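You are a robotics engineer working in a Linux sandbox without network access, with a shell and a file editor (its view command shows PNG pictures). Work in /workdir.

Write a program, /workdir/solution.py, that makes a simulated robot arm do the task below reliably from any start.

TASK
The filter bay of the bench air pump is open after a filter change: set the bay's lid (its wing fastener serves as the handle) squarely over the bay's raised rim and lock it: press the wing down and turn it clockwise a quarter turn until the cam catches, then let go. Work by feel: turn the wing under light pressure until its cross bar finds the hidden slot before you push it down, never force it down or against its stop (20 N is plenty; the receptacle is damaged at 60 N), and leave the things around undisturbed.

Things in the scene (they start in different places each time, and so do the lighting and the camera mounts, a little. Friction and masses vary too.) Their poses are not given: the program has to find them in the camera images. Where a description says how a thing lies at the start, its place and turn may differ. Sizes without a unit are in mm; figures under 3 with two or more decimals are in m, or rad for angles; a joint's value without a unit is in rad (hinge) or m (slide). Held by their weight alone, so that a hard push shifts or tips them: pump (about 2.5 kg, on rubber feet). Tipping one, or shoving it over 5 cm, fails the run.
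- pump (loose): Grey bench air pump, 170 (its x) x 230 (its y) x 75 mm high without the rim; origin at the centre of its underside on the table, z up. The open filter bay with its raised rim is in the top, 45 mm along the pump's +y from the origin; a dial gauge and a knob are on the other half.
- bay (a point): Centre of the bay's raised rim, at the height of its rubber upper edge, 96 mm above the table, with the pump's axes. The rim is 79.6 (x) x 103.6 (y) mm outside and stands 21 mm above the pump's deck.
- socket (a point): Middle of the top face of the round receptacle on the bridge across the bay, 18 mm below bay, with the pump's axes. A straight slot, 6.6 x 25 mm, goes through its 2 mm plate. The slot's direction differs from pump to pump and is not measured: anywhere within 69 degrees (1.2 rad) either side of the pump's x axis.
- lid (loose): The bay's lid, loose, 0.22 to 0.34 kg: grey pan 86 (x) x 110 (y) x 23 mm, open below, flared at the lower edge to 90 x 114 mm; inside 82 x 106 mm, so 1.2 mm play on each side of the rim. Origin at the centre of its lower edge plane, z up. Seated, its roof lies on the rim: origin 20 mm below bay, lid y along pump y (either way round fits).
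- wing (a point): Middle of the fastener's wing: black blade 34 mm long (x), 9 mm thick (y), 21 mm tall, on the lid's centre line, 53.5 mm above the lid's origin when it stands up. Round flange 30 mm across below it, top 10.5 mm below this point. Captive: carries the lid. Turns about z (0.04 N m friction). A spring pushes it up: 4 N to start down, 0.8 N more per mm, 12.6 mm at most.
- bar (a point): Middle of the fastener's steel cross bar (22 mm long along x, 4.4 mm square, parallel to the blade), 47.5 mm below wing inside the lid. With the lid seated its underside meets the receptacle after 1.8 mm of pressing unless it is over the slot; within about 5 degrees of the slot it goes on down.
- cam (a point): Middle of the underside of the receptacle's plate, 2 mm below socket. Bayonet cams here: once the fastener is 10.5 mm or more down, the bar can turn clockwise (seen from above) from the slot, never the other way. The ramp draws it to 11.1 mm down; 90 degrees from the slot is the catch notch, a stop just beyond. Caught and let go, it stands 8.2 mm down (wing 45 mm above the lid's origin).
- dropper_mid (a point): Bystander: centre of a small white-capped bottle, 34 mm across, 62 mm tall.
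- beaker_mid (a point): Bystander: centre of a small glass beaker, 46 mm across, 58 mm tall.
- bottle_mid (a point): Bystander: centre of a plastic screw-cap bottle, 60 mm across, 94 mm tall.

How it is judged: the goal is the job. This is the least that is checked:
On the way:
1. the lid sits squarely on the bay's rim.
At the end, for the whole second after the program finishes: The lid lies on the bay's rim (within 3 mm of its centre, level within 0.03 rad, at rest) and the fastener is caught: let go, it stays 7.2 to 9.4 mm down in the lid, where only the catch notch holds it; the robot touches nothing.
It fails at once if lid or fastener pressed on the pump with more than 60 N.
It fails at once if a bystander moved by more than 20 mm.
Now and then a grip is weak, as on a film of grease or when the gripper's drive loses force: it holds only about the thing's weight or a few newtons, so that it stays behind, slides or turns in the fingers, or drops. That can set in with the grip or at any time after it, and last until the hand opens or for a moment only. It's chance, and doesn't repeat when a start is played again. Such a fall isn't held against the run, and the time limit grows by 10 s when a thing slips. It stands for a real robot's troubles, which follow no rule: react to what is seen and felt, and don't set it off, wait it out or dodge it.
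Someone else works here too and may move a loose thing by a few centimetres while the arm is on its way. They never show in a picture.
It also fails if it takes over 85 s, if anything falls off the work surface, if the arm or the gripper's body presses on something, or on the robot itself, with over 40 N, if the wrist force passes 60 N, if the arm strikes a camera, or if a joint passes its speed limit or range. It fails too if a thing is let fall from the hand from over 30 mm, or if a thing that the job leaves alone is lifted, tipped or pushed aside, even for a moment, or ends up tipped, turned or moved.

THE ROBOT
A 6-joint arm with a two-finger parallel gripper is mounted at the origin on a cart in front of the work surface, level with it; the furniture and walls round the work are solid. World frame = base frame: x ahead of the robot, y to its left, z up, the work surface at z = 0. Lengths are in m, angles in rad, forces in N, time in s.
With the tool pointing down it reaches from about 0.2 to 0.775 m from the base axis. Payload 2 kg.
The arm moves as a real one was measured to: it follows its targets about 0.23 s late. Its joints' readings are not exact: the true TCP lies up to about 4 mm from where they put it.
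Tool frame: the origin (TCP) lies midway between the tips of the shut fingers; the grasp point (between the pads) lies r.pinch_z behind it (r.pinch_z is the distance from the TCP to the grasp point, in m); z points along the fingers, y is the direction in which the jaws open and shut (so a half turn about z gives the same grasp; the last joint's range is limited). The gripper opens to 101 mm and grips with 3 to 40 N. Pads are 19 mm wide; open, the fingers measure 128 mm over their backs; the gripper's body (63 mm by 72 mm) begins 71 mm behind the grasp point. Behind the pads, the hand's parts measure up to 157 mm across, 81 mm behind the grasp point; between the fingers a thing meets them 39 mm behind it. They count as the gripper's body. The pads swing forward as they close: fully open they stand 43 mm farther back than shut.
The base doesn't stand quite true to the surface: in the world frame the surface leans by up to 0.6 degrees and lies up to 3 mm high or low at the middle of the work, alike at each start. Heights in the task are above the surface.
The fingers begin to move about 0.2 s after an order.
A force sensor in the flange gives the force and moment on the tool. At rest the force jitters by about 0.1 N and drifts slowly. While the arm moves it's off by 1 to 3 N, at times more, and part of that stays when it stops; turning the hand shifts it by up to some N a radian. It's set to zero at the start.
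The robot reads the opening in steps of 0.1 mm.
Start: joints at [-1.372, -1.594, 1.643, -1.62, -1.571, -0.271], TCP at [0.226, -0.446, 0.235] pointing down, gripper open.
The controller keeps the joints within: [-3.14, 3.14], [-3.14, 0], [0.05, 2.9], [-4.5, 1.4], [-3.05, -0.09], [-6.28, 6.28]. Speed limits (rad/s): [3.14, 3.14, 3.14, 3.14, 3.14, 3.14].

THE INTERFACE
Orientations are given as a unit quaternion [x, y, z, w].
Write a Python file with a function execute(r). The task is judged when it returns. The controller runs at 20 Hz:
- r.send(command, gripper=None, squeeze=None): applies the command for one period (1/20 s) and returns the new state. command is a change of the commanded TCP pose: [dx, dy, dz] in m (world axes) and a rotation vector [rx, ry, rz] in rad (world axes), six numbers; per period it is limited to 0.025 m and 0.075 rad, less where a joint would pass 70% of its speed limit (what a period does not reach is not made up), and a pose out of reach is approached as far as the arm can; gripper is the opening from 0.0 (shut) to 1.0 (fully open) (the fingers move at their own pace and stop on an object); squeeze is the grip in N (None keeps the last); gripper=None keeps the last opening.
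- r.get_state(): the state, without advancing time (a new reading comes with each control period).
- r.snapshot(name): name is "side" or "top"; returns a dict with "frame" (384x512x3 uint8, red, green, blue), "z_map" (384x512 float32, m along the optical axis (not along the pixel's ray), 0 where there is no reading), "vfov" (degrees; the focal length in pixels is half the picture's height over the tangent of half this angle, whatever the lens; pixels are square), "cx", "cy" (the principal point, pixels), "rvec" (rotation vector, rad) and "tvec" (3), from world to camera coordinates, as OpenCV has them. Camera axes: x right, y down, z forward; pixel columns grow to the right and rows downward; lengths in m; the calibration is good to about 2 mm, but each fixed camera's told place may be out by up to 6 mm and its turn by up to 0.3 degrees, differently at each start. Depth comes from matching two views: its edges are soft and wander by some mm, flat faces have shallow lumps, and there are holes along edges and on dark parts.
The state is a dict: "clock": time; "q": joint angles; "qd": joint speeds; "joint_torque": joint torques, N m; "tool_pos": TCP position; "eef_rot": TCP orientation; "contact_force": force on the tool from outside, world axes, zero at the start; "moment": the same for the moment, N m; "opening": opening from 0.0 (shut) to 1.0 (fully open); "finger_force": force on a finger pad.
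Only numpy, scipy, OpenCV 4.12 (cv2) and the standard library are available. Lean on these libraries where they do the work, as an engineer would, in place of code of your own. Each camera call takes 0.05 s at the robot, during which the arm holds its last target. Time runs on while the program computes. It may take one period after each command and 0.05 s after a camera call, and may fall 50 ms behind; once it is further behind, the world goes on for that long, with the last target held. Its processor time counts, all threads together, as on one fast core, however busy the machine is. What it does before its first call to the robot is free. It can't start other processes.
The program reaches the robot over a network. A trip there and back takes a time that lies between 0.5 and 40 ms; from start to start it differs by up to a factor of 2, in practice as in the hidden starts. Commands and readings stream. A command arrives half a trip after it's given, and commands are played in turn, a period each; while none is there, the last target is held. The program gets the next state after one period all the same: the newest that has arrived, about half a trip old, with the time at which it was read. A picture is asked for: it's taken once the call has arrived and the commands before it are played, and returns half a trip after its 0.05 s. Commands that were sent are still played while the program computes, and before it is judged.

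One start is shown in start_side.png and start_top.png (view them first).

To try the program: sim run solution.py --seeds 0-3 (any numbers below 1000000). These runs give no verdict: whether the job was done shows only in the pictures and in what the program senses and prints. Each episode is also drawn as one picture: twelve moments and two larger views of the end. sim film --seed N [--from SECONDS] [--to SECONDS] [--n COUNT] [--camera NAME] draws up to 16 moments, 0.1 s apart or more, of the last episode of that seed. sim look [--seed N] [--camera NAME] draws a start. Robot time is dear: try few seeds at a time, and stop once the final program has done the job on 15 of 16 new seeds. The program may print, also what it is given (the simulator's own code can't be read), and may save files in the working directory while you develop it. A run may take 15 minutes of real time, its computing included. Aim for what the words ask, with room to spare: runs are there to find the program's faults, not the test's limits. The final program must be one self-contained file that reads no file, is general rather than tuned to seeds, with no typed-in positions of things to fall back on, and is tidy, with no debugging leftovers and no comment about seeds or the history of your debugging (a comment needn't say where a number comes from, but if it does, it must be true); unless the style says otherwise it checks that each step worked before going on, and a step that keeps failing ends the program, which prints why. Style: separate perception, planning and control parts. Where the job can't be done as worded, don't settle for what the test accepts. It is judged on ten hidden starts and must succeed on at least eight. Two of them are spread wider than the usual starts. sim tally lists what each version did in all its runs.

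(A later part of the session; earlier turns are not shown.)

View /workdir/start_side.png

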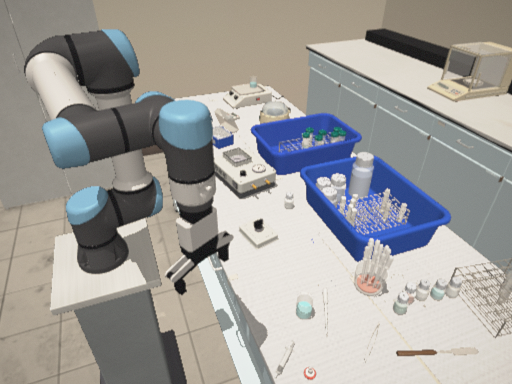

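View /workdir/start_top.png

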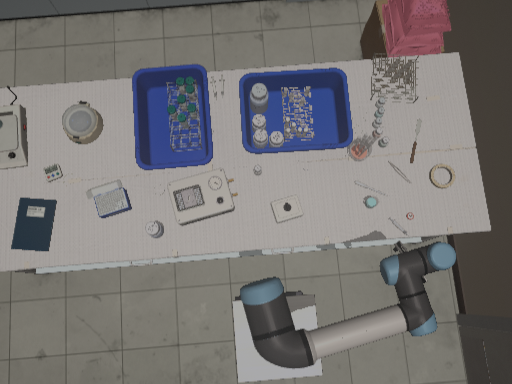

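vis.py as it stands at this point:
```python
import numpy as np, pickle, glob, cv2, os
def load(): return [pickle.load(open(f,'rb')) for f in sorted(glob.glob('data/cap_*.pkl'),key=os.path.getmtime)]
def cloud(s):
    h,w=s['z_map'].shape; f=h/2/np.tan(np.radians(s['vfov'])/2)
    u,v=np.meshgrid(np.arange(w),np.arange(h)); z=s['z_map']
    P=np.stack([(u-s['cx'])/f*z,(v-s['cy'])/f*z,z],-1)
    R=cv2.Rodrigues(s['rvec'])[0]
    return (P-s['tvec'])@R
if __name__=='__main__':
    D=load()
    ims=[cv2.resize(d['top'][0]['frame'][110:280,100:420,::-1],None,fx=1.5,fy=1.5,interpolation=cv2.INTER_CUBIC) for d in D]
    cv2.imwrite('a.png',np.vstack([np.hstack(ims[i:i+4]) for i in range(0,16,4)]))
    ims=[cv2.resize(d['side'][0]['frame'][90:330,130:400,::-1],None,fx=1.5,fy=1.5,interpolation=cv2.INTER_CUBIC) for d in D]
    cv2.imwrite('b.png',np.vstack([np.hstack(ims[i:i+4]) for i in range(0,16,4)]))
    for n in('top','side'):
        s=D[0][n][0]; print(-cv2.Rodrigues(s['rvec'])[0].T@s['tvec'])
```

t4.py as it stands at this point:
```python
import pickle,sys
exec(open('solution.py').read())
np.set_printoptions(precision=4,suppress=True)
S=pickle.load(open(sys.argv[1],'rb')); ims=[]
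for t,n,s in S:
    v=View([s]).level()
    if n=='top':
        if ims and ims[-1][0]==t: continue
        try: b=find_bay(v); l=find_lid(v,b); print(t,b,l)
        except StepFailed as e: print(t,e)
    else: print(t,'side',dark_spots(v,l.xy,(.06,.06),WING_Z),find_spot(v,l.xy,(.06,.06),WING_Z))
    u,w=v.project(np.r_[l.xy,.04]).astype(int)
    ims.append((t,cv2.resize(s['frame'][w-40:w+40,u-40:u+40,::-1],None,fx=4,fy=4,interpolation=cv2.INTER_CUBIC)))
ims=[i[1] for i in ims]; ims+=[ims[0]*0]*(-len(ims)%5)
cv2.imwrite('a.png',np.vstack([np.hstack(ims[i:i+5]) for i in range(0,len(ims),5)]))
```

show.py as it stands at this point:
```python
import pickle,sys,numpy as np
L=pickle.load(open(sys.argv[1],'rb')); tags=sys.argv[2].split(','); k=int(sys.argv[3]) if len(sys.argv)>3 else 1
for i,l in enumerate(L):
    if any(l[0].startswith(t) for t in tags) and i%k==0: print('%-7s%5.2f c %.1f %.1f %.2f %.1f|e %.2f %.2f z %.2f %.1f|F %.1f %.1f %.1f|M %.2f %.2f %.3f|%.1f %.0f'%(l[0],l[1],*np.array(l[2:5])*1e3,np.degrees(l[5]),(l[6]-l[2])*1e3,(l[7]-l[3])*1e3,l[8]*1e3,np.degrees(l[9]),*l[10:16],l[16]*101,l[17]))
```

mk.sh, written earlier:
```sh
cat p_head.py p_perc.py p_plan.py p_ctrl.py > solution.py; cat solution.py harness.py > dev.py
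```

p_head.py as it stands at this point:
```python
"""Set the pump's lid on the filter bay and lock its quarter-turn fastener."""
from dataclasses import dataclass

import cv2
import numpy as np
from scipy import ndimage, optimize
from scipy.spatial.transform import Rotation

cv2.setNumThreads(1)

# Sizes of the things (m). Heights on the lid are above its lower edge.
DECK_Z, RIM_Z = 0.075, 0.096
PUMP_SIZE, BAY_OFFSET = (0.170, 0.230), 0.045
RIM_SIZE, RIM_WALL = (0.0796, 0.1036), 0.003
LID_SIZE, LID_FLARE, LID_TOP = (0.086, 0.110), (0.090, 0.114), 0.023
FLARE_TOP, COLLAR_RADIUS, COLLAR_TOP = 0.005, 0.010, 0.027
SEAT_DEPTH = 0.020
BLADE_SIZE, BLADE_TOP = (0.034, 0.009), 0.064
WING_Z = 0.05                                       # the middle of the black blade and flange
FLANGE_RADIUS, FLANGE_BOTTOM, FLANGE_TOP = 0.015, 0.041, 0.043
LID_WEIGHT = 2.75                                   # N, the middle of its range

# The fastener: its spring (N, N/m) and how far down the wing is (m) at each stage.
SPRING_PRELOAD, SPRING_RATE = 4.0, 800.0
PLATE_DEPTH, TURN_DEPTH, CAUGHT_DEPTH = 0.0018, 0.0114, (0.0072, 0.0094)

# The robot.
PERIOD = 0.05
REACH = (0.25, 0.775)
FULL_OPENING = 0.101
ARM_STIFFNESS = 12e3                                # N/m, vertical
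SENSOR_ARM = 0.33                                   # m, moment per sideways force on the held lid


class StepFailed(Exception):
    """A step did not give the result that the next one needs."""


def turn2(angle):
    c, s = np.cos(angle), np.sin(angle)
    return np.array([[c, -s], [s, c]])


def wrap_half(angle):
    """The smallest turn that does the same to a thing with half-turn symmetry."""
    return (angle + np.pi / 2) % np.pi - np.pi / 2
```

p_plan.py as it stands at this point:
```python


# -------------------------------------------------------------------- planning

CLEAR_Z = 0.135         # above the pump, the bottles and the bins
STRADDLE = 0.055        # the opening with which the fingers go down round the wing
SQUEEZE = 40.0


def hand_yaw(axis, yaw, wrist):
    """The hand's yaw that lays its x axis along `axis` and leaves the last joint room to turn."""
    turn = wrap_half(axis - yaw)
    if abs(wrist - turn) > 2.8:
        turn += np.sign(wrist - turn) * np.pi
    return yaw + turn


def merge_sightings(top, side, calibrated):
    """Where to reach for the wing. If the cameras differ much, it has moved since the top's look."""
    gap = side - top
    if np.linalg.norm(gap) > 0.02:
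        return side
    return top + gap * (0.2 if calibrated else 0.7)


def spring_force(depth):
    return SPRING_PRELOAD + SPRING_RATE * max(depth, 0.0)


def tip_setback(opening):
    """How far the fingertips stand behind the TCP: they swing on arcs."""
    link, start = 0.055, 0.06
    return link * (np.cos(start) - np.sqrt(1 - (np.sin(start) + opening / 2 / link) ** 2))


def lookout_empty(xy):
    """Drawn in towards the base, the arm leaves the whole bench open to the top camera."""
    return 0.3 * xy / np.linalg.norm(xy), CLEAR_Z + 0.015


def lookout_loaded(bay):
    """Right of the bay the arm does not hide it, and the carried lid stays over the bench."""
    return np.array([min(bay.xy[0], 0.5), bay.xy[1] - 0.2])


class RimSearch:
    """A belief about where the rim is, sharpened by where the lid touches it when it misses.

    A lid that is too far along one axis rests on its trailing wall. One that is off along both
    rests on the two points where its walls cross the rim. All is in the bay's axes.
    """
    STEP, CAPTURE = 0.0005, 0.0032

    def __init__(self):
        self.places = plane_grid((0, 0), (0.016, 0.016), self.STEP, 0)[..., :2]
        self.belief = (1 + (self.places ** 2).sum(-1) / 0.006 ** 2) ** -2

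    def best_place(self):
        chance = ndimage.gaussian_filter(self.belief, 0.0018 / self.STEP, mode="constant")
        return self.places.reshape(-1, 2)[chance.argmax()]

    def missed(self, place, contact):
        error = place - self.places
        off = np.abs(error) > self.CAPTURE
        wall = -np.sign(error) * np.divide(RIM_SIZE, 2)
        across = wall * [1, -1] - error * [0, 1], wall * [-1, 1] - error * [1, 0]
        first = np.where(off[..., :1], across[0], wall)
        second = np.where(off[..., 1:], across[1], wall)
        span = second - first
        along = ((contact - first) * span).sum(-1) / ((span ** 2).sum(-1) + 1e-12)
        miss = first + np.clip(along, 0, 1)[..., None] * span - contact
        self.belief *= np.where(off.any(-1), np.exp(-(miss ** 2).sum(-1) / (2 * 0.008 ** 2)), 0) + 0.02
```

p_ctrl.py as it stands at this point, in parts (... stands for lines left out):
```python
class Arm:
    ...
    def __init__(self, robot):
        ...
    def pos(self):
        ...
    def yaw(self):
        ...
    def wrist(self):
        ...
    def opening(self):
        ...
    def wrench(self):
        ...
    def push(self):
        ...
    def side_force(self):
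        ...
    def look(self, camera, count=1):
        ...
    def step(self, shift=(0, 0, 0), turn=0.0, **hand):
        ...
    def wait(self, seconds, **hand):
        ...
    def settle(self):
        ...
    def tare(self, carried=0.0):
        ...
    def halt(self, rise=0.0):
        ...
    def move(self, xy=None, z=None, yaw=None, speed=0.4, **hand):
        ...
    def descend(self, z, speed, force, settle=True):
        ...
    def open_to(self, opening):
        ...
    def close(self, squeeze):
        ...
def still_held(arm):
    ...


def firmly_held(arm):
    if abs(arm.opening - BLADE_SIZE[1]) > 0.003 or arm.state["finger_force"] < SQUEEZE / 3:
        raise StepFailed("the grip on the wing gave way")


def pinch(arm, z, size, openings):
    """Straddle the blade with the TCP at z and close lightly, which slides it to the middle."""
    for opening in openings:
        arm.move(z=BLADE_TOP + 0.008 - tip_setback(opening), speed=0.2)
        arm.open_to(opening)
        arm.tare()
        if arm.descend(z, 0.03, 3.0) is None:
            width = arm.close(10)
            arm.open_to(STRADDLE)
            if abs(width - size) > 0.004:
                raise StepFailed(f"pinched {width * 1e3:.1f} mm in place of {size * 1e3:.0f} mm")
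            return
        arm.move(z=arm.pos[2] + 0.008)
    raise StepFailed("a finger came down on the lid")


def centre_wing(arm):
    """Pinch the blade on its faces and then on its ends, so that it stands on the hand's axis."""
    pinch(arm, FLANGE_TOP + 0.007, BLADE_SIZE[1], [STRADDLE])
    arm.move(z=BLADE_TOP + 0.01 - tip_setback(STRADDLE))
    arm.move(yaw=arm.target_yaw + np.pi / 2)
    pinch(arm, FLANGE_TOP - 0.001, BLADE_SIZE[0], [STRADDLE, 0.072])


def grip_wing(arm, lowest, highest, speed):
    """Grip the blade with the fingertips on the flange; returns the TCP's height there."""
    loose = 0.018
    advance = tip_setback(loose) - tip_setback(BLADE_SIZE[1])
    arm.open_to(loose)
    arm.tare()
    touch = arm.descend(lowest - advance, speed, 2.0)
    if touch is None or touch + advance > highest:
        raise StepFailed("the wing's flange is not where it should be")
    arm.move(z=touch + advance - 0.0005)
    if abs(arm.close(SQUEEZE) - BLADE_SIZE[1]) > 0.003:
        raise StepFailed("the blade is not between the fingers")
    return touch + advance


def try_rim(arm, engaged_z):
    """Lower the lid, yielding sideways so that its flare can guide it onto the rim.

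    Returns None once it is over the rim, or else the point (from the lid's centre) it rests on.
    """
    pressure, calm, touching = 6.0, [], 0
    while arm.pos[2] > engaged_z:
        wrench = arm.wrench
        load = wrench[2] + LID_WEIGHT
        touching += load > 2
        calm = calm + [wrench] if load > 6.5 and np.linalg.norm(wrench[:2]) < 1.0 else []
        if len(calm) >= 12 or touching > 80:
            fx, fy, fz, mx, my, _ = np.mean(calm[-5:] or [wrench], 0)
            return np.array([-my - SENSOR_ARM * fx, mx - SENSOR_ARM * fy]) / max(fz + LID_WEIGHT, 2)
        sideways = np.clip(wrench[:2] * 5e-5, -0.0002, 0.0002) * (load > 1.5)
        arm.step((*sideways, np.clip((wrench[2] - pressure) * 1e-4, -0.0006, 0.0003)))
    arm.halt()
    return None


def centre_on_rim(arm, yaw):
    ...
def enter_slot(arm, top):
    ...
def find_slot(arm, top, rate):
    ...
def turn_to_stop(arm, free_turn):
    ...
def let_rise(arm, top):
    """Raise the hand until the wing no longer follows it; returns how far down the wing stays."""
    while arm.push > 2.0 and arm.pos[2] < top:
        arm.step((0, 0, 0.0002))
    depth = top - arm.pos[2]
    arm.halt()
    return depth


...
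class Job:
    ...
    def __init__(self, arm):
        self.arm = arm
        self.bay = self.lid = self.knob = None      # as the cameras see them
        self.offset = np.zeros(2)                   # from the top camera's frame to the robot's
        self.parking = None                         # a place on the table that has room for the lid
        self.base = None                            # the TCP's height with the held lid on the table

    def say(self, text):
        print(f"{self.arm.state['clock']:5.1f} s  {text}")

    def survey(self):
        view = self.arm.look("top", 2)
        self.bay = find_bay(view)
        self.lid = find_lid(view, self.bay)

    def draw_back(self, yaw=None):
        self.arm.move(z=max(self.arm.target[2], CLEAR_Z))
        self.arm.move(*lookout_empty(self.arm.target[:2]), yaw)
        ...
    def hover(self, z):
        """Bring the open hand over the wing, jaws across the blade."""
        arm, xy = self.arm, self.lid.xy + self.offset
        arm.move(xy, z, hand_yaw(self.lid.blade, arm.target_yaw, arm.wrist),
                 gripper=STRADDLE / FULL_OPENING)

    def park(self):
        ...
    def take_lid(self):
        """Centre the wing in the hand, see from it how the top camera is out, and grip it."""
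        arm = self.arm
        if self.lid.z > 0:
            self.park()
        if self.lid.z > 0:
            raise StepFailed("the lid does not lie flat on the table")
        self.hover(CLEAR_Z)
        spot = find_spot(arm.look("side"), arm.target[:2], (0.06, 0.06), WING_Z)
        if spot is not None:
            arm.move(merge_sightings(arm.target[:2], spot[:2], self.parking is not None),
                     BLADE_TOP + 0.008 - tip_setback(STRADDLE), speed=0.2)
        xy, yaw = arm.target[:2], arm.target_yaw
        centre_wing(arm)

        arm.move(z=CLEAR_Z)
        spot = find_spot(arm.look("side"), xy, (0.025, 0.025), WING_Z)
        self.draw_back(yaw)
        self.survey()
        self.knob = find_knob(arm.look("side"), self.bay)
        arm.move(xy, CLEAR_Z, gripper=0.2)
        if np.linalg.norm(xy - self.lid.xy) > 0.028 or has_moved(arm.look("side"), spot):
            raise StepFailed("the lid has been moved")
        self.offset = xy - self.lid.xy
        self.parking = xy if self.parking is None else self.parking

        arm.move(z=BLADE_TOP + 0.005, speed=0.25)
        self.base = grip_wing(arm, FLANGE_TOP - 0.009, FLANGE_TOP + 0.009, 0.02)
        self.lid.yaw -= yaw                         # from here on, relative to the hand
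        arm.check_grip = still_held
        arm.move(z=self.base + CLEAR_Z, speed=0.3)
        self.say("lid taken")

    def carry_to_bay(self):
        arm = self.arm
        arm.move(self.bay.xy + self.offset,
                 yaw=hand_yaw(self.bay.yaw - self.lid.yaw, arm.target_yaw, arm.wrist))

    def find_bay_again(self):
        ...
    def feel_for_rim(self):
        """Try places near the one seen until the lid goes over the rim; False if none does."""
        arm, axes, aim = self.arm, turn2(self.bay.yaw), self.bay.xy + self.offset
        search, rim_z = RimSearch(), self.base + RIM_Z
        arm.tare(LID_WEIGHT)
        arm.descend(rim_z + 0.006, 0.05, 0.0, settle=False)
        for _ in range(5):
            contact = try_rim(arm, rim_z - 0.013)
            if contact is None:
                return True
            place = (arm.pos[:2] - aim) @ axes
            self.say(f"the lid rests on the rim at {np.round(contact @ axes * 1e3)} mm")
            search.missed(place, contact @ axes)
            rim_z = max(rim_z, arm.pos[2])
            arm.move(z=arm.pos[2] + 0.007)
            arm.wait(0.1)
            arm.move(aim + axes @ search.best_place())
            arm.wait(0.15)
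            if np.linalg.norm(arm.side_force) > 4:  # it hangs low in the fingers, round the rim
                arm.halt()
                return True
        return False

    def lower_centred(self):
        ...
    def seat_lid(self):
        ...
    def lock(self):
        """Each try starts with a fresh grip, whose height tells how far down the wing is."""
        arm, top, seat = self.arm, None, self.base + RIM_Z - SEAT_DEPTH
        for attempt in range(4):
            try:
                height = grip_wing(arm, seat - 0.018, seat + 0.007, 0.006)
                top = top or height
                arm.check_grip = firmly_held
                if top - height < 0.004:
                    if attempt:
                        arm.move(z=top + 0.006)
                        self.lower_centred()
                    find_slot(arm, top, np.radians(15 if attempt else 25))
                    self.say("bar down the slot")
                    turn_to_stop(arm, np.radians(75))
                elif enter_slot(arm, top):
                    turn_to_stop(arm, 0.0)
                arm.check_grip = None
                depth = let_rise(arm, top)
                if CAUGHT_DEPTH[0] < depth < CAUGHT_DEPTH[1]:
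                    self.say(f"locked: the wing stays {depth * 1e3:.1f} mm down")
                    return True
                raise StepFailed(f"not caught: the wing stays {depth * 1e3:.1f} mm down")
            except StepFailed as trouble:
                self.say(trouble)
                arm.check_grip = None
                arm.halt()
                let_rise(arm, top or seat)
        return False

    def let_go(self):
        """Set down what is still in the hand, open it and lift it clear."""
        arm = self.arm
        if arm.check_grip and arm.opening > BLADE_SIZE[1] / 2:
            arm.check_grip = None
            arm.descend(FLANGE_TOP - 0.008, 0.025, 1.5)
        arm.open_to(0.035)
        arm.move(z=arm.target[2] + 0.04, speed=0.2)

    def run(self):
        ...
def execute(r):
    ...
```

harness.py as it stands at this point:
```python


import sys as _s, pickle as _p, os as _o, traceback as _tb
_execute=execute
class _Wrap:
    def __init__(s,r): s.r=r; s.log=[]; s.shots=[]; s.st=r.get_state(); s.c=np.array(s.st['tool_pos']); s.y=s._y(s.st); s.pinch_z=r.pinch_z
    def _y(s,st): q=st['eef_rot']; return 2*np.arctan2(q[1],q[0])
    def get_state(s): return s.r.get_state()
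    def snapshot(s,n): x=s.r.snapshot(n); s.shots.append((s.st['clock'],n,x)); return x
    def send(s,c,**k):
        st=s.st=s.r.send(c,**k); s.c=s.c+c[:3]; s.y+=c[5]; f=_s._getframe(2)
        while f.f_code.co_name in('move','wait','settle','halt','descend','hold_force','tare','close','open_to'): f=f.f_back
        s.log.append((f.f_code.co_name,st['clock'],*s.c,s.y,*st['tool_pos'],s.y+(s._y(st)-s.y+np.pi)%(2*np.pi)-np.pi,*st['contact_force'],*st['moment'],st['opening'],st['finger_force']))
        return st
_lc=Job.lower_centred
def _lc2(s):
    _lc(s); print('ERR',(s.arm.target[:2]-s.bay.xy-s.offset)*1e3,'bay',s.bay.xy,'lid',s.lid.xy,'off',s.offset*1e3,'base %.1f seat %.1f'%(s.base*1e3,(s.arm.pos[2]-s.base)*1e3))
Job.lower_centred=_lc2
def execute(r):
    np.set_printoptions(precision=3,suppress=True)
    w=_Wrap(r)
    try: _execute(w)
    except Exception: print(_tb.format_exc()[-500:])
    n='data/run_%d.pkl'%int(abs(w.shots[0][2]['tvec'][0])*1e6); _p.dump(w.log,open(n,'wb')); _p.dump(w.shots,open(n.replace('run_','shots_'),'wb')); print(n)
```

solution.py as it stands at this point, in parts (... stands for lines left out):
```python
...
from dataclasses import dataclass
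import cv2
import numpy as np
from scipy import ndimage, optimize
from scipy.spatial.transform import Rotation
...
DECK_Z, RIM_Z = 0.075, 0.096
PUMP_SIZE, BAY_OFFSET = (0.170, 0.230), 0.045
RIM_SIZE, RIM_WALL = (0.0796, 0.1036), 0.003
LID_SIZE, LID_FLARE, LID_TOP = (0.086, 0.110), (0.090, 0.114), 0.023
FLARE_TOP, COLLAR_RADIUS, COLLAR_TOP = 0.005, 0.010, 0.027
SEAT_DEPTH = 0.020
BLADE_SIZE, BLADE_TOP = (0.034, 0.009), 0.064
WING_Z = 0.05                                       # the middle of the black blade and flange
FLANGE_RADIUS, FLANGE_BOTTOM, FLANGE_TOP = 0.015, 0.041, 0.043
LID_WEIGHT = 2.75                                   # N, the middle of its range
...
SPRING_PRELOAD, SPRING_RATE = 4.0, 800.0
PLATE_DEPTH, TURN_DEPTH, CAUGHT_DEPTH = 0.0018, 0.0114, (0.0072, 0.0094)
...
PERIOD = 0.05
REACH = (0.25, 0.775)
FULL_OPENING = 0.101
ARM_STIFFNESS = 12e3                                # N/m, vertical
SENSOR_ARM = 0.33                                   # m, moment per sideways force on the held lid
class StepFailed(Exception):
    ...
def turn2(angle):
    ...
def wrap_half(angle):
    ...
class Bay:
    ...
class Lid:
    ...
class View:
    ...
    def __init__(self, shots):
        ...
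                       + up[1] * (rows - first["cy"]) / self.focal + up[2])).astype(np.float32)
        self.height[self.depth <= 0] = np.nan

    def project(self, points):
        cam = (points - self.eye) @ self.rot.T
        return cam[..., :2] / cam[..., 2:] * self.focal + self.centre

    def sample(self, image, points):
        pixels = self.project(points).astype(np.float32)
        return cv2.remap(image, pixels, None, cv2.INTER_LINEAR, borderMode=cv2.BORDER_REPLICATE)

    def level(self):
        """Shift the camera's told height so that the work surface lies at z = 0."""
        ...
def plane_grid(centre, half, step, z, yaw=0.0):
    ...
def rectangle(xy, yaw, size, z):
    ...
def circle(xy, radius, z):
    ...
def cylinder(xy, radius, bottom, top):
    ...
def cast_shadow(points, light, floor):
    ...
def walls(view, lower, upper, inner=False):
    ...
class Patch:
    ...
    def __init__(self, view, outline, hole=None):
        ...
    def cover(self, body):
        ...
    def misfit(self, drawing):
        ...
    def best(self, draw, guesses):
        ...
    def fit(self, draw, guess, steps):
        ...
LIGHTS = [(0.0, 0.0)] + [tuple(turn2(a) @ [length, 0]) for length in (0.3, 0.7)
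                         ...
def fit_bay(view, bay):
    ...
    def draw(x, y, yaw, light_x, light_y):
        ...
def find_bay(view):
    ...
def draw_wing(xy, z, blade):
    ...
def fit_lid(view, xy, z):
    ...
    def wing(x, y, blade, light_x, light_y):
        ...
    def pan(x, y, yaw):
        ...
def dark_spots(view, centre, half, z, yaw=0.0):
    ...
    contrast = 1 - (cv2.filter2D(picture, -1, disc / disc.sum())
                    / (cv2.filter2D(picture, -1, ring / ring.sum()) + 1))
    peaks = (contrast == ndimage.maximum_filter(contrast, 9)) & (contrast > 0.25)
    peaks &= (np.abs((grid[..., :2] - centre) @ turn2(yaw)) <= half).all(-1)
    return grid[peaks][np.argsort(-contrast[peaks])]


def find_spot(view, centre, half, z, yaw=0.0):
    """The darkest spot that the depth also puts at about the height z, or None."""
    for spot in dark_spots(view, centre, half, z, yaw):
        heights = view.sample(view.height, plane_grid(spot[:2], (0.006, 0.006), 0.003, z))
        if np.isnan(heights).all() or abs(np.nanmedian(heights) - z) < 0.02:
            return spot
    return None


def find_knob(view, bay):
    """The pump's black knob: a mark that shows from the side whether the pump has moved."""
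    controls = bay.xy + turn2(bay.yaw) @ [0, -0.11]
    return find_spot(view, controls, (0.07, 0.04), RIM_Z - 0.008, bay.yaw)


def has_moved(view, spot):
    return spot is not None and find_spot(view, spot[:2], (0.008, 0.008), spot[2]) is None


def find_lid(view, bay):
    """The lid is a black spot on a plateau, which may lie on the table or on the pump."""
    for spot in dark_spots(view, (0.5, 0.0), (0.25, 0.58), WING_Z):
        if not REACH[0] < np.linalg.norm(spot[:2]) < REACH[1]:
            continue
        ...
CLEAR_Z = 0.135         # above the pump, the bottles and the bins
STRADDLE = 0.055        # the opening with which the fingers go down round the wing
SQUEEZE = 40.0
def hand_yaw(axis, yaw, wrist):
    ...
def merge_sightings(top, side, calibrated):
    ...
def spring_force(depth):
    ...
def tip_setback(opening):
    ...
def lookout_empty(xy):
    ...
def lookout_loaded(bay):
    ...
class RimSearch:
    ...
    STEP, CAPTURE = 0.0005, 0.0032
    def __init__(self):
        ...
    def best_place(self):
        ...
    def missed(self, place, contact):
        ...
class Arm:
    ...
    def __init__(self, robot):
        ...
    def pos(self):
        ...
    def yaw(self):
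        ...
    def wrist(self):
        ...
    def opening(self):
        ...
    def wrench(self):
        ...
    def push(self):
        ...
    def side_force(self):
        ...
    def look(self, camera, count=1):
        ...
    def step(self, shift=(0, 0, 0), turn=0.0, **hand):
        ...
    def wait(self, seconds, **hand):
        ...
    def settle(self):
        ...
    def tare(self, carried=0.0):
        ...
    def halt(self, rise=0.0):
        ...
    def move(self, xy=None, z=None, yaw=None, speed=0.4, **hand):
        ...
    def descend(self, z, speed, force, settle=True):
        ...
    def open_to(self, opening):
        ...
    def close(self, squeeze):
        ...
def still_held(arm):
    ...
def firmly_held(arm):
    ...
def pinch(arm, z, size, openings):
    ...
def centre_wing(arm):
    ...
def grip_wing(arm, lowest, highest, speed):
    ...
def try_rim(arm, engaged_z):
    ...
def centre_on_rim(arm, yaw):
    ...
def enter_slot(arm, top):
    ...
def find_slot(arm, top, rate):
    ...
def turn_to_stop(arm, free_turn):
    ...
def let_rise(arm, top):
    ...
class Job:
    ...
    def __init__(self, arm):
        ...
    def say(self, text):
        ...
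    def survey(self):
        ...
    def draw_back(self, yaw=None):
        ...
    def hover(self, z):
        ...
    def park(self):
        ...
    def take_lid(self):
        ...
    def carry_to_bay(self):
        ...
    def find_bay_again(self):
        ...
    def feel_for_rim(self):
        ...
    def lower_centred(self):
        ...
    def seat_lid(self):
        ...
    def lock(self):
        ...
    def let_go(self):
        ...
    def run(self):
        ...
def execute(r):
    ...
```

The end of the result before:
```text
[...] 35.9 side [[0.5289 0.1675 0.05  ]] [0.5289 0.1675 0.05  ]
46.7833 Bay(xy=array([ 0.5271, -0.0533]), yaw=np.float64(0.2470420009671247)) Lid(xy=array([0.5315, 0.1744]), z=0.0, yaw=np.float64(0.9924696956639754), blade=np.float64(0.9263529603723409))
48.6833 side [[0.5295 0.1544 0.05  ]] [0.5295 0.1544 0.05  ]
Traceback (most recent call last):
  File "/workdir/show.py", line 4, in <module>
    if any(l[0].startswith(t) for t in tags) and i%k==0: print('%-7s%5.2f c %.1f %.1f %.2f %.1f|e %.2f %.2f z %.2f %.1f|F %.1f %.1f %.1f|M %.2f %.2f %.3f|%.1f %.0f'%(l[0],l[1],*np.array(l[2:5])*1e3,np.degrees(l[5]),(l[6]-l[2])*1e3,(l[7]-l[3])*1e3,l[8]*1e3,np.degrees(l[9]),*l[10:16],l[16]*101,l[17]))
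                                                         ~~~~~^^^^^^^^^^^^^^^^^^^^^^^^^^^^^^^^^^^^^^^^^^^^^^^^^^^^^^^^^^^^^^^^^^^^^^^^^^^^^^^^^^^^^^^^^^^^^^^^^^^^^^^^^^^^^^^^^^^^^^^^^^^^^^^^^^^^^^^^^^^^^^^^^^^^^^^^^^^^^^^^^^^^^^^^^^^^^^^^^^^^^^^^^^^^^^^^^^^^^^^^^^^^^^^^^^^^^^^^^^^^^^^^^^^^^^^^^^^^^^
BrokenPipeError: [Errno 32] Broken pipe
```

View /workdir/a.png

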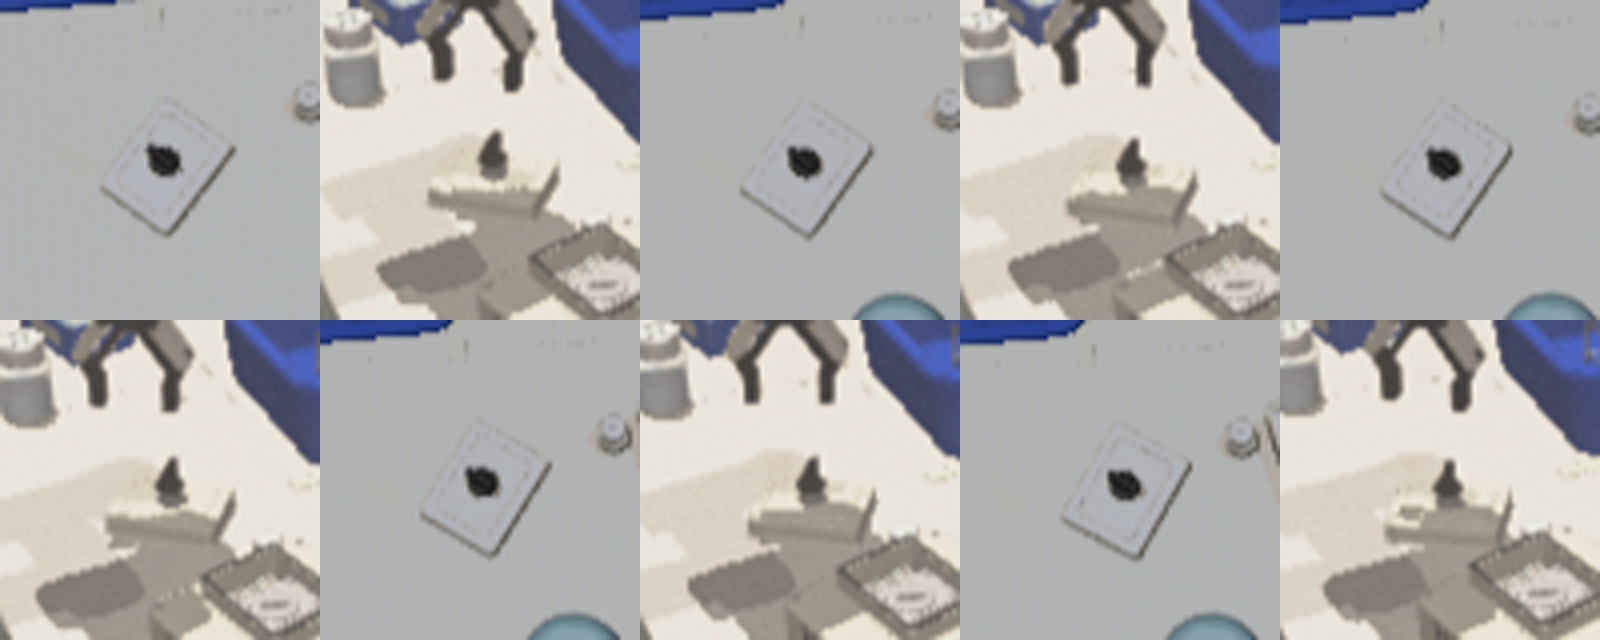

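```bash
cd /workdir; python3 - <<'E'
s=open('p_perc.py').read()
a=s.index("def find_spot"); b=s.index("def find_knob")
s=s[:a]+'''def find_spot(view, centre, half, z, yaw=0.0):
    """The middle of the darkest spot that the depth also puts at about the height z, or None."""
    for spot in dark_spots(view, centre, half, z, yaw):
        col, row = np.round(view.project(spot)).astype(int)
        window = np.s_[row - 12:row + 13, col - 12:col + 13]
        grey, astray = view.grey[window], np.abs(view.height[window] - z) > 0.03
        if grey.shape != (25, 25) or astray[12, 12]:
            continue
        black = grey[10:15, 10:15].min()
        darkness = np.maximum(black + 0.3 * (np.percentile(grey, 80) - black) - grey, 0) * ~astray
        labels, _ = ndimage.label(darkness > 0)
        blob = labels == labels[10:15, 10:15].max()
        if labels[10:15, 10:15].any() and 12 < blob.sum() < 200:
            rows, cols = np.nonzero(blob)
            return view.cast((col - 12 + cols.mean(), row - 12 + rows.mean()), z)
    return None


'''+s[b:]
s=s.replace('''    def sample(self''','''    def cast(self, pixel, z):
        """The point at height z that the pixel shows."""
        ray = np.r_[(pixel - self.centre) / self.focal, 1] @ self.rot
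        return self.eye + ray * (z - self.eye[2]) / ray[2]

    def sample(self''')
s=s.replace('''    return spot is not None and find_spot(view, spot[:2], (0.008, 0.008), spot[2]) is None''','''    if spot is None:
        return False
    now = find_spot(view, spot[:2], (0.03, 0.03), spot[2])
    return now is None or np.linalg.norm(now - spot) > 0.008''')
open('p_perc.py','w').write(s)
E
sh mk.sh; cat > t5.py <<'E'
import pickle,glob
exec(open('solution.py').read())
np.set_printoptions(precision=1,suppress=True)
for f in glob.glob('data/run_*.pkl'):
    L=pickle.load(open(f,'rb')); S=pickle.load(open(f.replace('run_','shots_'),'rb'))
    g=[l for l in L if l[0]=='grip_wing']
    if not g: continue
    xy=np.array(g[0][2:4]); side=[View([s]).level() for t,n,s in S if n=='side']; top=View([s for t,n,s in S if n=='top'][2:4]).level(); bay=find_bay(top)
    if len(side)<5: continue
    out=[]
    for v in side[1:4]:
        p=find_spot(v,xy,(.04,.04),WING_Z); out.append(None if p is None else (p[:2]-xy)*1e3)
    k=find_knob(side[2],bay); k2=None if k is None else find_spot(side[4],k[:2],(.03,.03),k[2])
    print(f,*out,'top',(find_lid(top,bay).xy-xy)*1e3,'knob',None if k is None else (k[:2]-bay.xy)@turn2(bay.yaw)*1e3,None if k2 is None else (k2-k)[:2]*1e3)
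from vis import load
for d in load():
    t=View(d['top']).level(); l=find_lid(t,find_bay(t)); p=find_spot(View(d['side'][:1]).level(),l.xy,(.04,.04),WING_Z); print(None if p is None else (p[:2]-l.xy)*1e3,end=' ')
S=pickle.load(open('data/shots_89062.pkl','rb'))
for t,n,s in S:
    if n=='side': print(find_spot(View([s]).level(),(.53,.19),(.06,.06),WING_Z)*1e3)
E
python3 t5.py
```

```text
data/run_41906.pkl [-17.7 -13.1] [-11.4  -6. ] [-12.5  -6.4] top [0.4 5. ] knob [ -51.7 -119.6] [-0.2  1.2]
data/run_39087.pkl [-12.9  -1.5] [-12.9  -1.5] [-12.7  -1. ] top [3.3 1.8] knob [ -57.1 -112.7] [-0.   1.4]
data/run_63230.pkl [-9.1 -3.3] [-10.1  -4.5] [-9.9 -2.7] top [-7.1  2.1] knob [ -44.5 -119.6] [0.4 0.1]
data/run_33540.pkl [ 0.5 -5.1] [ 0.2 -5.1] [ 0.3 -5.6] top [-4.2 -4.7] knob [ -40.  -117.6] [0.  0.7]
data/run_53418.pkl [-8.8 -1.9] [-10.7  -5. ] [-10.3  -2.4] top [-2.8  4.3] knob [ -51.4 -121.7] [ 0.1 -0.3]
data/run_60955.pkl [-4.5 -6.7] [-6.1 -9.2] [-4.7 -7. ] top [-3.8 -4.8] knob [ -41.5 -119.5] [-1.3  2.4]
data/run_63800.pkl [-10.3 -13.2] [ -9.8 -12.7] [ -9.2 -11.7] top [-9.9 -2. ] knob [ -38.5 -123.6] [0.6 1.4]
[-2.6 -3.6] [  5.8 -18.1] [-6.1  1.2] [-3.   3.4] [-3.3 -7.2] [ -0.6 -10. ] [ 3.8 -0.1] [-13.  -12.1] [-6.6 -9.3] [ -0.1 -17.5] [-15.7  -3.7] [ 8.5 -2.4] [ -9.8 -15.3] [-12.9  -8.8] [ -5.4 -20.6] [ 1.7 -6.3] [530.  195.8  50. ]
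[527.3 183.3  50. ]
[530.2 182.3  50. ]
[529.6 168.   50. ]
[529.6 154.4  50. ]
```

```bash
cd /workdir; python3 t4.py data/shots_41906.pkl >/dev/null
```

View /workdir/a.png

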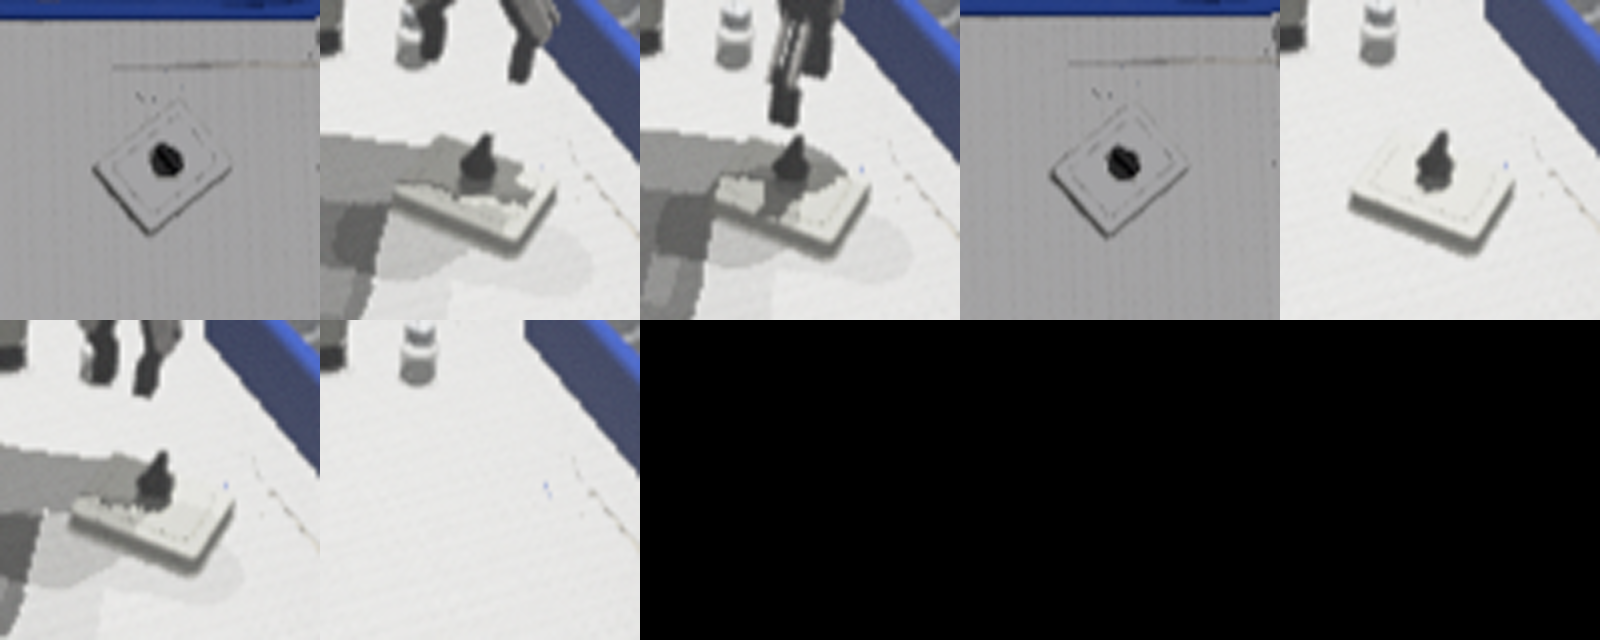

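```bash
cd /workdir; python3 - <<'E'
def sub(f,*pairs):
    s=open(f).read()
    for a,b in pairs:
        assert a in s,a
        s=s.replace(a,b)
    open(f,'w').write(s)
sub('p_perc.py',("""        grey, astray = view.grey[window], np.abs(view.height[window] - z) > 0.03
""","""        grey, above = view.grey[window], view.height[window] - z
        astray = (above < -0.016) | (above > 0.03)
"""),("astray[12, 12]:","astray[11:14, 11:14].all():"),("black + 0.3 *","black + 0.25 *"),("> 0.008","> 0.011"),
("""        darkness = np.maximum(black + 0.25 * (np.percentile(grey, 80) - black) - grey, 0) * ~astray
        labels, _ = ndimage.label(darkness > 0)
""","""        dark = grey < black + 0.25 * (np.percentile(grey, 80) - black)
        labels, _ = ndimage.label(dark & ~astray)
"""),("12 < blob","8 < blob"))
sub('p_head.py',("WING_Z = 0.05 ","WING_Z = 0.047"),("ARM_STIFFNESS","TRAVEL_SCALE = 1.01                                 # the arm's travel per distance in the top picture\nARM_STIFFNESS"))
s=open('p_plan.py').read()
a=s.index("def merge_sightings"); b=s.index("def spring_force")
s=s[:a]+'''def merge_sightings(top, side_then, side_now, side_weight):
    """Where to reach for the wing: the cameras' weighted mean, plus its shift since that look."""
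    if side_now is None:
        return top
    if side_then is None:
        return top + 0.6 * (side_now[:2] - top)
    return top + side_weight * (side_then[:2] - top) + (side_now - side_then)[:2]


'''+s[b:]
open('p_plan.py','w').write(s)
s=open('p_ctrl.py').read()
a=s.index("def pinch("); b=s.index("def grip_wing")
s=s[:a]+'''def straddle(arm, z):
    """Take the open fingers down past the blade; False, and back above it, if one lands on it."""
    arm.tare()
    if arm.descend(z, 0.03, 3.0, settle=True) is None:
        return True
    arm.wait(0.1)
    return False


def pinch(arm, size):
    """Close lightly on the blade, which slides it to the middle between the fingers."""
    width = arm.close(10)
    arm.open_to(STRADDLE)
    if abs(width - size) > 0.004:
        raise StepFailed(f"pinched {width * 1e3:.1f} mm in place of {size * 1e3:.0f} mm")


def centre_wing(arm):
    """Pinch the blade on its faces and then on its ends, so that it stands on the hand's axis."""
    arm.tare()
    if arm.descend(FLANGE_TOP + 0.007, 0.03, 3.0) is not None:
        raise StepFailed("a finger came down on the lid")
    pinch(arm, BLADE_SIZE[1])
    middle, along = arm.target[:2], turn2(arm.target_yaw)[:, 0]
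    arm.move(z=STRADDLE_Z + 0.002)
    arm.move(yaw=arm.target_yaw + np.pi / 2)
    side = 0
    for shift in (0, 0.014, -0.014):
        if shift:
            arm.move(z=STRADDLE_Z + 0.002)
            arm.wait(0.15)
            arm.move(middle + along * side * shift)
        arm.tare()
        if arm.descend(FLANGE_TOP + 0.002, 0.03, 3.0) is None:
            return pinch(arm, BLADE_SIZE[0])
        side = side or np.copysign(1, contact_point(arm.wrench, arm.push) @ along)
    raise StepFailed("a finger came down on the blade")


'''+s[b:]
a=s.index("def straddle("); b=s.index("def pinch(")
s=s[:a]+'''def contact_point(wrench, load):
    """Where, from the hand's axis, the upward force `load` acts on it."""
    fx, fy, _, mx, my, _ = wrench
    return np.array([-my - SENSOR_ARM * fx, mx - SENSOR_ARM * fy]) / max(load, 2.0)


'''+s[b:]
open('p_ctrl.py','w').write(s)
sub('p_plan.py',("SQUEEZE = 40.0\n","STRADDLE_Z = 0.063      # the TCP's height at which those fingers clear the wing\nSQUEEZE = 40.0\n"))
sub('p_ctrl.py',("""            fx, fy, fz, mx, my, _ = np.mean(calm[-5:] or [wrench], 0)
            return np.array([-my - SENSOR_ARM * fx, mx - SENSOR_ARM * fy]) / max(fz + LID_WEIGHT, 2)
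""","""            wrench = np.mean(calm[-5:] or [wrench], 0)
            return contact_point(wrench, wrench[2] + LID_WEIGHT)
"""),
("""        self.offset = np.zeros(2)                   # from the top camera's frame to the robot's
""","""        self.anchor = None                          # one place, by the top camera and by the arm
"""),
("""    def survey(self):""","""    def locate(self, xy):
        \"\"\"The arm's coordinates of a place seen by the top camera.\"\"\"
        if self.anchor is None:
            return xy
        seen, felt = self.anchor
        return felt + TRAVEL_SCALE * (xy - seen)

    def survey(self):"""),
("""        self.lid = find_lid(view, self.bay)
""","""        self.lid = find_lid(view, self.bay)
        view = self.arm.look("side")
        self.wing = find_spot(view, self.lid.xy, (0.035, 0.035), self.lid.z + WING_Z)
        self.knob = find_knob(view, self.bay)
"""),
("""        self.bay = self.lid = self.knob = None      # as the cameras see them
""","""        self.bay = self.lid = None                  # as the top camera sees them
        self.wing = self.knob = None                # as the side camera sees them
"""),
("self.lid.xy + self.offset","self.locate(self.lid.xy)"),("self.bay.xy + self.offset","self.locate(self.bay.xy)"),
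("""(0.06, 0.06), WING_Z)
        if spot is not None:
            arm.move(merge_sightings(arm.target[:2], spot[:2], self.parking is not None),
                     BLADE_TOP + 0.008 - tip_setback(STRADDLE), speed=0.2)
        xy, yaw = arm.target[:2], arm.target_yaw
        centre_wing(arm)

        arm.move(z=CLEAR_Z)
""","""(0.07, 0.07), WING_Z)
        arm.move(merge_sightings(arm.target[:2], self.wing, spot, 0.0 if self.anchor else 0.4),
                 STRADDLE_Z, speed=0.2)
        yaw = arm.target_yaw
        centre_wing(arm)
        xy = arm.target[:2]

        arm.move(z=CLEAR_Z)
        arm.wait(0.1)
"""),
("""        self.knob = find_knob(arm.look("side"), self.bay)
""",""),("xy, (0.025, 0.025), WING_Z","xy, (0.035, 0.035), WING_Z"),
("        self.offset = xy - self.lid.xy\n","        self.anchor = self.lid.xy, xy\n"),
("arm.open_to(0.035)","arm.open_to(max(arm.opening, 0.035))"),
("if CAUGHT_DEPTH[0] < depth < CAUGHT_DEPTH[1]:","if abs(depth - CAUGHT_DEPTH) < 0.0012:"),
("arm.push > 2.0 and arm.pos[2] < top:","arm.push > 3.0 and arm.pos[2] < top:"),
("(0, 0, 0.0002))\n    depth","(0, 0, 0.00015))\n    depth"),
)
sub('p_head.py',("(0.0072, 0.0094)","0.0082"))
sub('harness.py',("s.bay.xy-s.offset","s.locate(s.bay.xy)"),("s.offset*1e3","(s.anchor[1]-s.anchor[0])*1e3"))
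E
sh mk.sh; python3 t5.py; python3 show.py data/run_60955.pkl turn_to,let_rise | tail -36; sim run dev.py --seeds 8,11-17 | grep -v drawn
```

```text
data/run_41906.pkl [-6.8  3.4] [-7.3  2.6] [-8.3  1.8] top [0.4 5. ] knob [ -51.9 -120.3] [1.  1.8]
data/run_39087.pkl [-9.8  4.5] [-10.1   4.2] [-10.3   3.7] top [3.3 1.8] knob [ -57.1 -112.7] [0. 0.]
data/run_63230.pkl [-7.1 -0.1] [-8.7 -1.6] [-8.4 -0.2] top [-7.1  2. ] knob [ -44.7 -120.4] [0.7 0.7]
data/run_33540.pkl [2. 0.] [ 1.1 -0.5] [ 1.8 -0.5] top [-4.2 -4.7] knob [ -39.  -116.5] [0.2 0.4]
data/run_53418.pkl [-5.8  2.2] [-8.1  0.6] [-7.3  4.2] top [-2.8  4.3] knob [ -51.1 -122.3] [0.3 0.1]
data/run_60955.pkl [-1.4 -2.5] [-2.  -3.4] [-1.9 -2.9] top [-3.8 -4.8] knob [ -40.9 -118.6] [-1.7  1.4]
data/run_63800.pkl [-6.8 -4. ] [-6.3 -2.8] [-6.  -2.7] top [-10.   -1.9] knob [ -38.6 -123.3] [ 0.2 -0. ]
[0.9 0.7] [  7.1 -16. ] [-4.1  6.7] [-1.5  8. ] [-0.7 -2.3] [ 2.7 -1.6] [5.  4.3] [-8.3 -3.8] [-3.8 -1.4] [ 2.7 -8.3] [-13.7   0.1] [9.5 2.3] [ -7.9 -10.6] [-10.7  -5.2] [ -3.1 -14.7] [ 4.  -2.8] [533.3 207.   47. ]
[529.5 191.   47. ]
[534.2 195.1  47. ]
[532.8 177.6  47. ]
turn_to_stop36.48 c 453.7 181.6 106.02 -287.1|e 0.22 -0.04 z 106.71 -289.7|F -7.1 -3.2 13.2|M -0.49 1.63 0.369|7.4 38
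turn_to_stop36.53 c 453.7 181.6 106.02 -283.7|e 0.22 -0.04 z 106.71 -290.0|F -6.7 -2.7 12.6|M -0.52 1.64 0.368|7.4 38
turn_to_stop36.58 c 453.7 181.6 106.02 -282.3|e 0.22 -0.04 z 106.71 -289.6|F -7.5 -3.0 13.2|M -0.50 1.62 0.253|7.4 38
turn_to_stop36.63 c 453.7 181.6 106.02 -282.3|e 0.22 -0.04 z 106.71 -288.4|F -7.3 -2.9 13.5|M -0.50 1.62 0.163|7.4 38
turn_to_stop36.68 c 453.7 181.6 106.02 -282.3|e 0.23 -0.05 z 106.71 -287.0|F -7.4 -1.9 13.2|M -0.49 1.62 0.079|7.4 38
turn_to_stop36.73 c 453.7 181.6 106.02 -282.3|e 0.23 -0.05 z 106.71 -285.7|F -7.0 -2.8 13.0|M -0.50 1.65 0.041|7.4 38
turn_to_stop36.78 c 453.7 181.6 106.02 -282.3|e 0.24 -0.06 z 106.72 -284.7|F -7.3 -3.0 13.3|M -0.51 1.68 -0.010|7.4 38
let_rise36.83 c 453.7 181.6 106.22 -282.3|e 0.24 -0.06 z 106.72 -283.9|F -7.8 -2.8 13.5|M -0.50 1.68 -0.018|7.4 38
let_rise36.88 c 453.7 181.6 106.42 -282.3|e 0.23 -0.06 z 106.73 -283.4|F -7.1 -3.1 13.4|M -0.51 1.67 -0.023|7.4 38
let_rise36.93 c 453.7 181.6 106.62 -282.3|e 0.23 -0.06 z 106.76 -283.0|F -7.0 -3.2 13.4|M -0.49 1.68 -0.030|7.4 38
let_rise36.98 c 453.7 181.6 106.82 -282.3|e 0.23 -0.06 z 106.84 -282.8|F -6.9 -2.7 12.9|M -0.49 1.65 -0.029|7.4 38
let_rise37.03 c 453.7 181.6 107.02 -282.3|e 0.23 -0.06 z 106.95 -282.6|F -6.8 -2.8 13.0|M -0.51 1.64 -0.028|7.4 38
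let_rise37.08 c 453.7 181.6 107.22 -282.3|e 0.23 -0.06 z 107.08 -282.5|F -6.9 -2.6 13.1|M -0.50 1.64 -0.042|7.4 38
let_rise37.13 c 453.7 181.6 107.42 -282.3|e 0.21 -0.06 z 107.23 -282.4|F -6.4 -2.7 12.9|M -0.50 1.67 -0.034|7.4 38
let_rise37.18 c 453.7 181.6 107.62 -282.3|e 0.19 -0.07 z 107.38 -282.4|F -6.7 -2.7 12.8|M -0.50 1.69 -0.034|7.4 38
let_rise37.23 c 453.7 181.6 107.82 -282.3|e 0.19 -0.07 z 107.56 -282.4|F -7.0 -2.5 12.1|M -0.50 1.67 -0.038|7.4 38
let_rise37.28 c 453.7 181.6 108.02 -282.3|e 0.19 -0.07 z 107.74 -282.3|F -6.8 -2.7 12.2|M -0.50 1.66 -0.029|7.4 38
let_rise37.33 c 453.7 181.6 108.22 -282.3|e 0.18 -0.07 z 107.92 -282.3|F -6.6 -2.7 12.2|M -0.50 1.64 -0.024|7.4 37
let_rise37.38 c 453.7 181.6 108.42 -282.3|e 0.18 -0.07 z 108.11 -282.3|F -6.7 -2.7 12.3|M -0.49 1.61 -0.023|7.4 37
let_rise37.43 c 453.7 181.6 108.62 -282.3|e 0.18 -0.07 z 108.30 -282.3|F -6.3 -3.1 12.0|M -0.49 1.61 -0.026|7.4 37
let_rise37.48 c 453.7 181.6 108.82 -282.3|e 0.18 -0.07 z 108.49 -282.3|F -6.3 -2.8 11.8|M -0.49 1.58 -0.034|7.4 37
let_rise37.53 c 453.7 181.6 109.02 -282.3|e 0.17 -0.07 z 108.68 -282.3|F -6.4 -2.7 11.5|M -0.50 1.56 -0.030|7.4 37
let_rise37.58 c 453.7 181.6 109.22 -282.3|e 0.17 -0.07 z 108.87 -282.3|F -6.2 -2.6 11.3|M -0.49 1.54 -0.028|7.4 37
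let_rise37.63 c 453.7 181.6 109.42 -282.3|e 0.17 -0.07 z 109.06 -282.3|F -6.4 -3.0 11.0|M -0.48 1.53 -0.044|7.4 37
let_rise37.68 c 453.7 181.6 109.62 -282.3|e 0.16 -0.07 z 109.25 -282.3|F -6.0 -2.8 10.9|M -0.48 1.52 -0.023|7.4 37
let_rise37.73 c 453.7 181.6 109.82 -282.3|e 0.16 -0.07 z 109.45 -282.3|F -6.0 -2.8 10.8|M -0.50 1.50 -0.025|7.4 37
let_rise37.78 c 453.7 181.6 110.02 -282.3|e 0.16 -0.07 z 109.64 -282.3|F -6.0 -2.9 10.8|M -0.47 1.48 -0.032|7.4 37
let_rise37.83 c 453.7 181.6 110.22 -282.3|e 0.16 -0.08 z 109.83 -282.3|F -6.2 -3.0 10.2|M -0.48 1.46 -0.024|7.4 37
let_rise37.88 c 453.7 181.6 110.42 -282.3|e 0.16 -0.08 z 110.02 -282.3|F -6.1 -2.7 10.0|M -0.48 1.43 -0.024|7.4 37
let_rise37.93 c 453.7 181.6 110.62 -282.3|e 0.15 -0.08 z 110.21 -282.3|F -6.0 -2.5 10.0|M -0.48 1.42 -0.047|7.4 37
let_rise37.98 c 453.7 181.6 110.82 -282.3|e 0.15 -0.08 z 110.41 -282.3|F -6.1 -2.7 10.1|M -0.46 1.40 -0.032|7.4 37
let_rise38.03 c 453.7 181.6 111.02 -282.3|e 0.14 -0.08 z 110.60 -282.3|F -6.2 -2.9 9.7|M -0.48 1.38 -0.026|7.4 37
let_rise38.08 c 453.7 181.6 111.22 -282.3|e 0.10 -0.08 z 110.72 -282.3|F -5.0 -2.7 6.0|M -0.43 0.98 -0.023|7.4 37
let_rise38.13 c 453.7 181.6 111.42 -282.3|e 0.06 -0.09 z 110.79 -282.3|F -4.0 -2.5 3.7|M -0.38 0.65 -0.026|7.4 36
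let_rise38.18 c 453.7 181.6 111.62 -282.3|e 0.02 -0.10 z 110.87 -282.3|F -3.1 -2.2 1.2|M -0.33 0.32 -0.022|7.4 36
let_rise38.23 c 453.7 181.5 110.87 -282.3|e -0.04 -0.01 z 110.93 -282.3|F -2.0 -2.4 -1.3|M -0.27 0.02 -0.005|7.4 35
seed 8: ran (47.93 s, 0.3 s of it while the program computed)
  peaks (forces smoothed over 0.04 s; joint_speed as a share of its limit): {'wrist_N': 14.32, 'joint_speed': 0.54}; upsets: ['lid was moved 16 mm at 2.7 s']
  printed:
     19.6 s  lid taken
    ERR [ 2.613 -0.246] bay [ 0.526 -0.053] lid [0.527 0.207] off [4.447 3.275] base 41.8 seat 76.6
     29.9 s  lid seated
     39.4 s  bar down the slot
     45.2 s  locked: the wing stays 7.7 mm down
    data/run_89062.pkl
seed 11: ran (48.38 s, 0.31 s of it while the program computed)
  peaks (forces smoothed over 0.04 s; joint_speed as a share of its limit): {'wrist_N': 14.29, 'joint_speed': 0.63}
  printed:
     20.2 s  lid taken
    ERR [0.777 0.968] bay [ 0.526 -0.169] lid [0.545 0.36 ] off [13.049  3.277] base 41.8 seat 76.6
     30.5 s  lid seated
     40.4 s  bar down the slot
     45.8 s  locked: the wing stays 7.7 mm down
    data/run_50482.pkl
seed 12: ran (41.84 s, 0.33 s of it while the program computed)
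  peaks (forces smoothed over 0.04 s; joint_speed as a share of its limit): {'wrist_N': 13.57, 'joint_speed': 0.59}
  printed:
     18.2 s  lid taken
    ERR [-2.17   0.986] bay [0.562 0.275] lid [ 0.473 -0.045] off [ 3.284 -6.305] base 41.6 seat 77.4
     26.7 s  lid seated
     33.9 s  bar down the slot
     39.2 s  locked: the wing stays 7.7 mm down
    data/run_38335.pkl
seed 13: ran (44.4 s, 0.37 s of it while the program computed)
  peaks (forces smoothed over 0.04 s; joint_speed as a share of its limit): {'wrist_N': 14.44, 'joint_speed': 0.6}; upsets: ['lid was moved 32 mm at 1.9 s']
  printed:
     19.2 s  lid taken
    ERR [-0.033 -1.967] bay [0.505 0.215] lid [ 0.593 -0.102] off [-3.391 -2.701] base 40.9 seat 78.0
     27.7 s  lid seated
     36.4 s  bar down the slot
     41.7 s  locked: the wing stays 7.8 mm down
    data/run_74318.pkl
seed 14: ran (39.8 s, 0.33 s of it while the program computed)
  peaks (forces smoothed over 0.04 s; joint_speed as a share of its limit): {'wrist_N': 13.95, 'joint_speed': 0.43}
  printed:
     18.2 s  lid taken
    ERR [1.249 0.071] bay [0.477 0.354] lid [ 0.467 -0.058] off [ 5.028 -8.233] base 40.7 seat 78.3
     27.0 s  lid seated
     31.7 s  bar down the slot
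     37.1 s  locked: the wing stays 7.8 mm down
    data/run_63907.pkl
seed 15: ran (40.71 s, 0.29 s of it while the program computed)
  peaks (forces smoothed over 0.04 s; joint_speed as a share of its limit): {'wrist_N': 13.85, 'joint_speed': 0.58}
  printed:
     19.2 s  lid taken
    ERR [-0.509 -0.978] bay [ 0.522 -0.042] lid [0.536 0.16 ] off [ 7.071 -4.213] base 41.7 seat 76.7
     27.7 s  lid seated
     32.4 s  bar down the slot
     38.1 s  locked: the wing stays 7.8 mm down
    data/run_69043.pkl
seed 16: ran (42.69 s, 0.32 s of it while the program computed)
  peaks (forces smoothed over 0.04 s; joint_speed as a share of its limit): {'wrist_N': 13.51, 'joint_speed': 0.63}; upsets: ['lid was moved 20 mm at 1.6 s']
  printed:
     18.4 s  lid taken
    ERR [-0.76  -2.966] bay [0.554 0.21 ] lid [ 0.559 -0.139] off [6.67  6.247] base 40.8 seat 78.2
     27.0 s  lid seated
     35.0 s  bar down the slot
     40.1 s  locked: the wing stays 7.8 mm down
    data/run_56424.pkl
seed 17: ran (45.95 s, 0.43 s of it while the program computed)
  peaks (forces smoothed over 0.04 s; joint_speed as a share of its limit): {'wrist_N': 14.87, 'joint_speed': 0.43}
  printed:
     19.0 s  lid taken
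    ERR [-0.314 -0.927] bay [ 0.541 -0.021] lid [0.407 0.194] off [11.521 -1.112] base 41.7 seat 76.8
     27.2 s  lid seated
     38.0 s  bar down the slot
     43.3 s  locked: the wing stays 7.7 mm down
    data/run_71327.pkl
8 run
Traceback (most recent call last):
  File "/workdir/t5.py", line 20, in <module>
    if n=='side': print(find_spot(View([s]).level(),(.53,.19),(.06,.06),WING_Z)*1e3)
                        ~~~~~~~~~~~~~~~~~~~~~~~~~~~~~~~~~~~~~~~~~~~~~~~~~~~~~~~^~~~
TypeError: unsupported operand type(s) for *: 'NoneType' and 'float'
```

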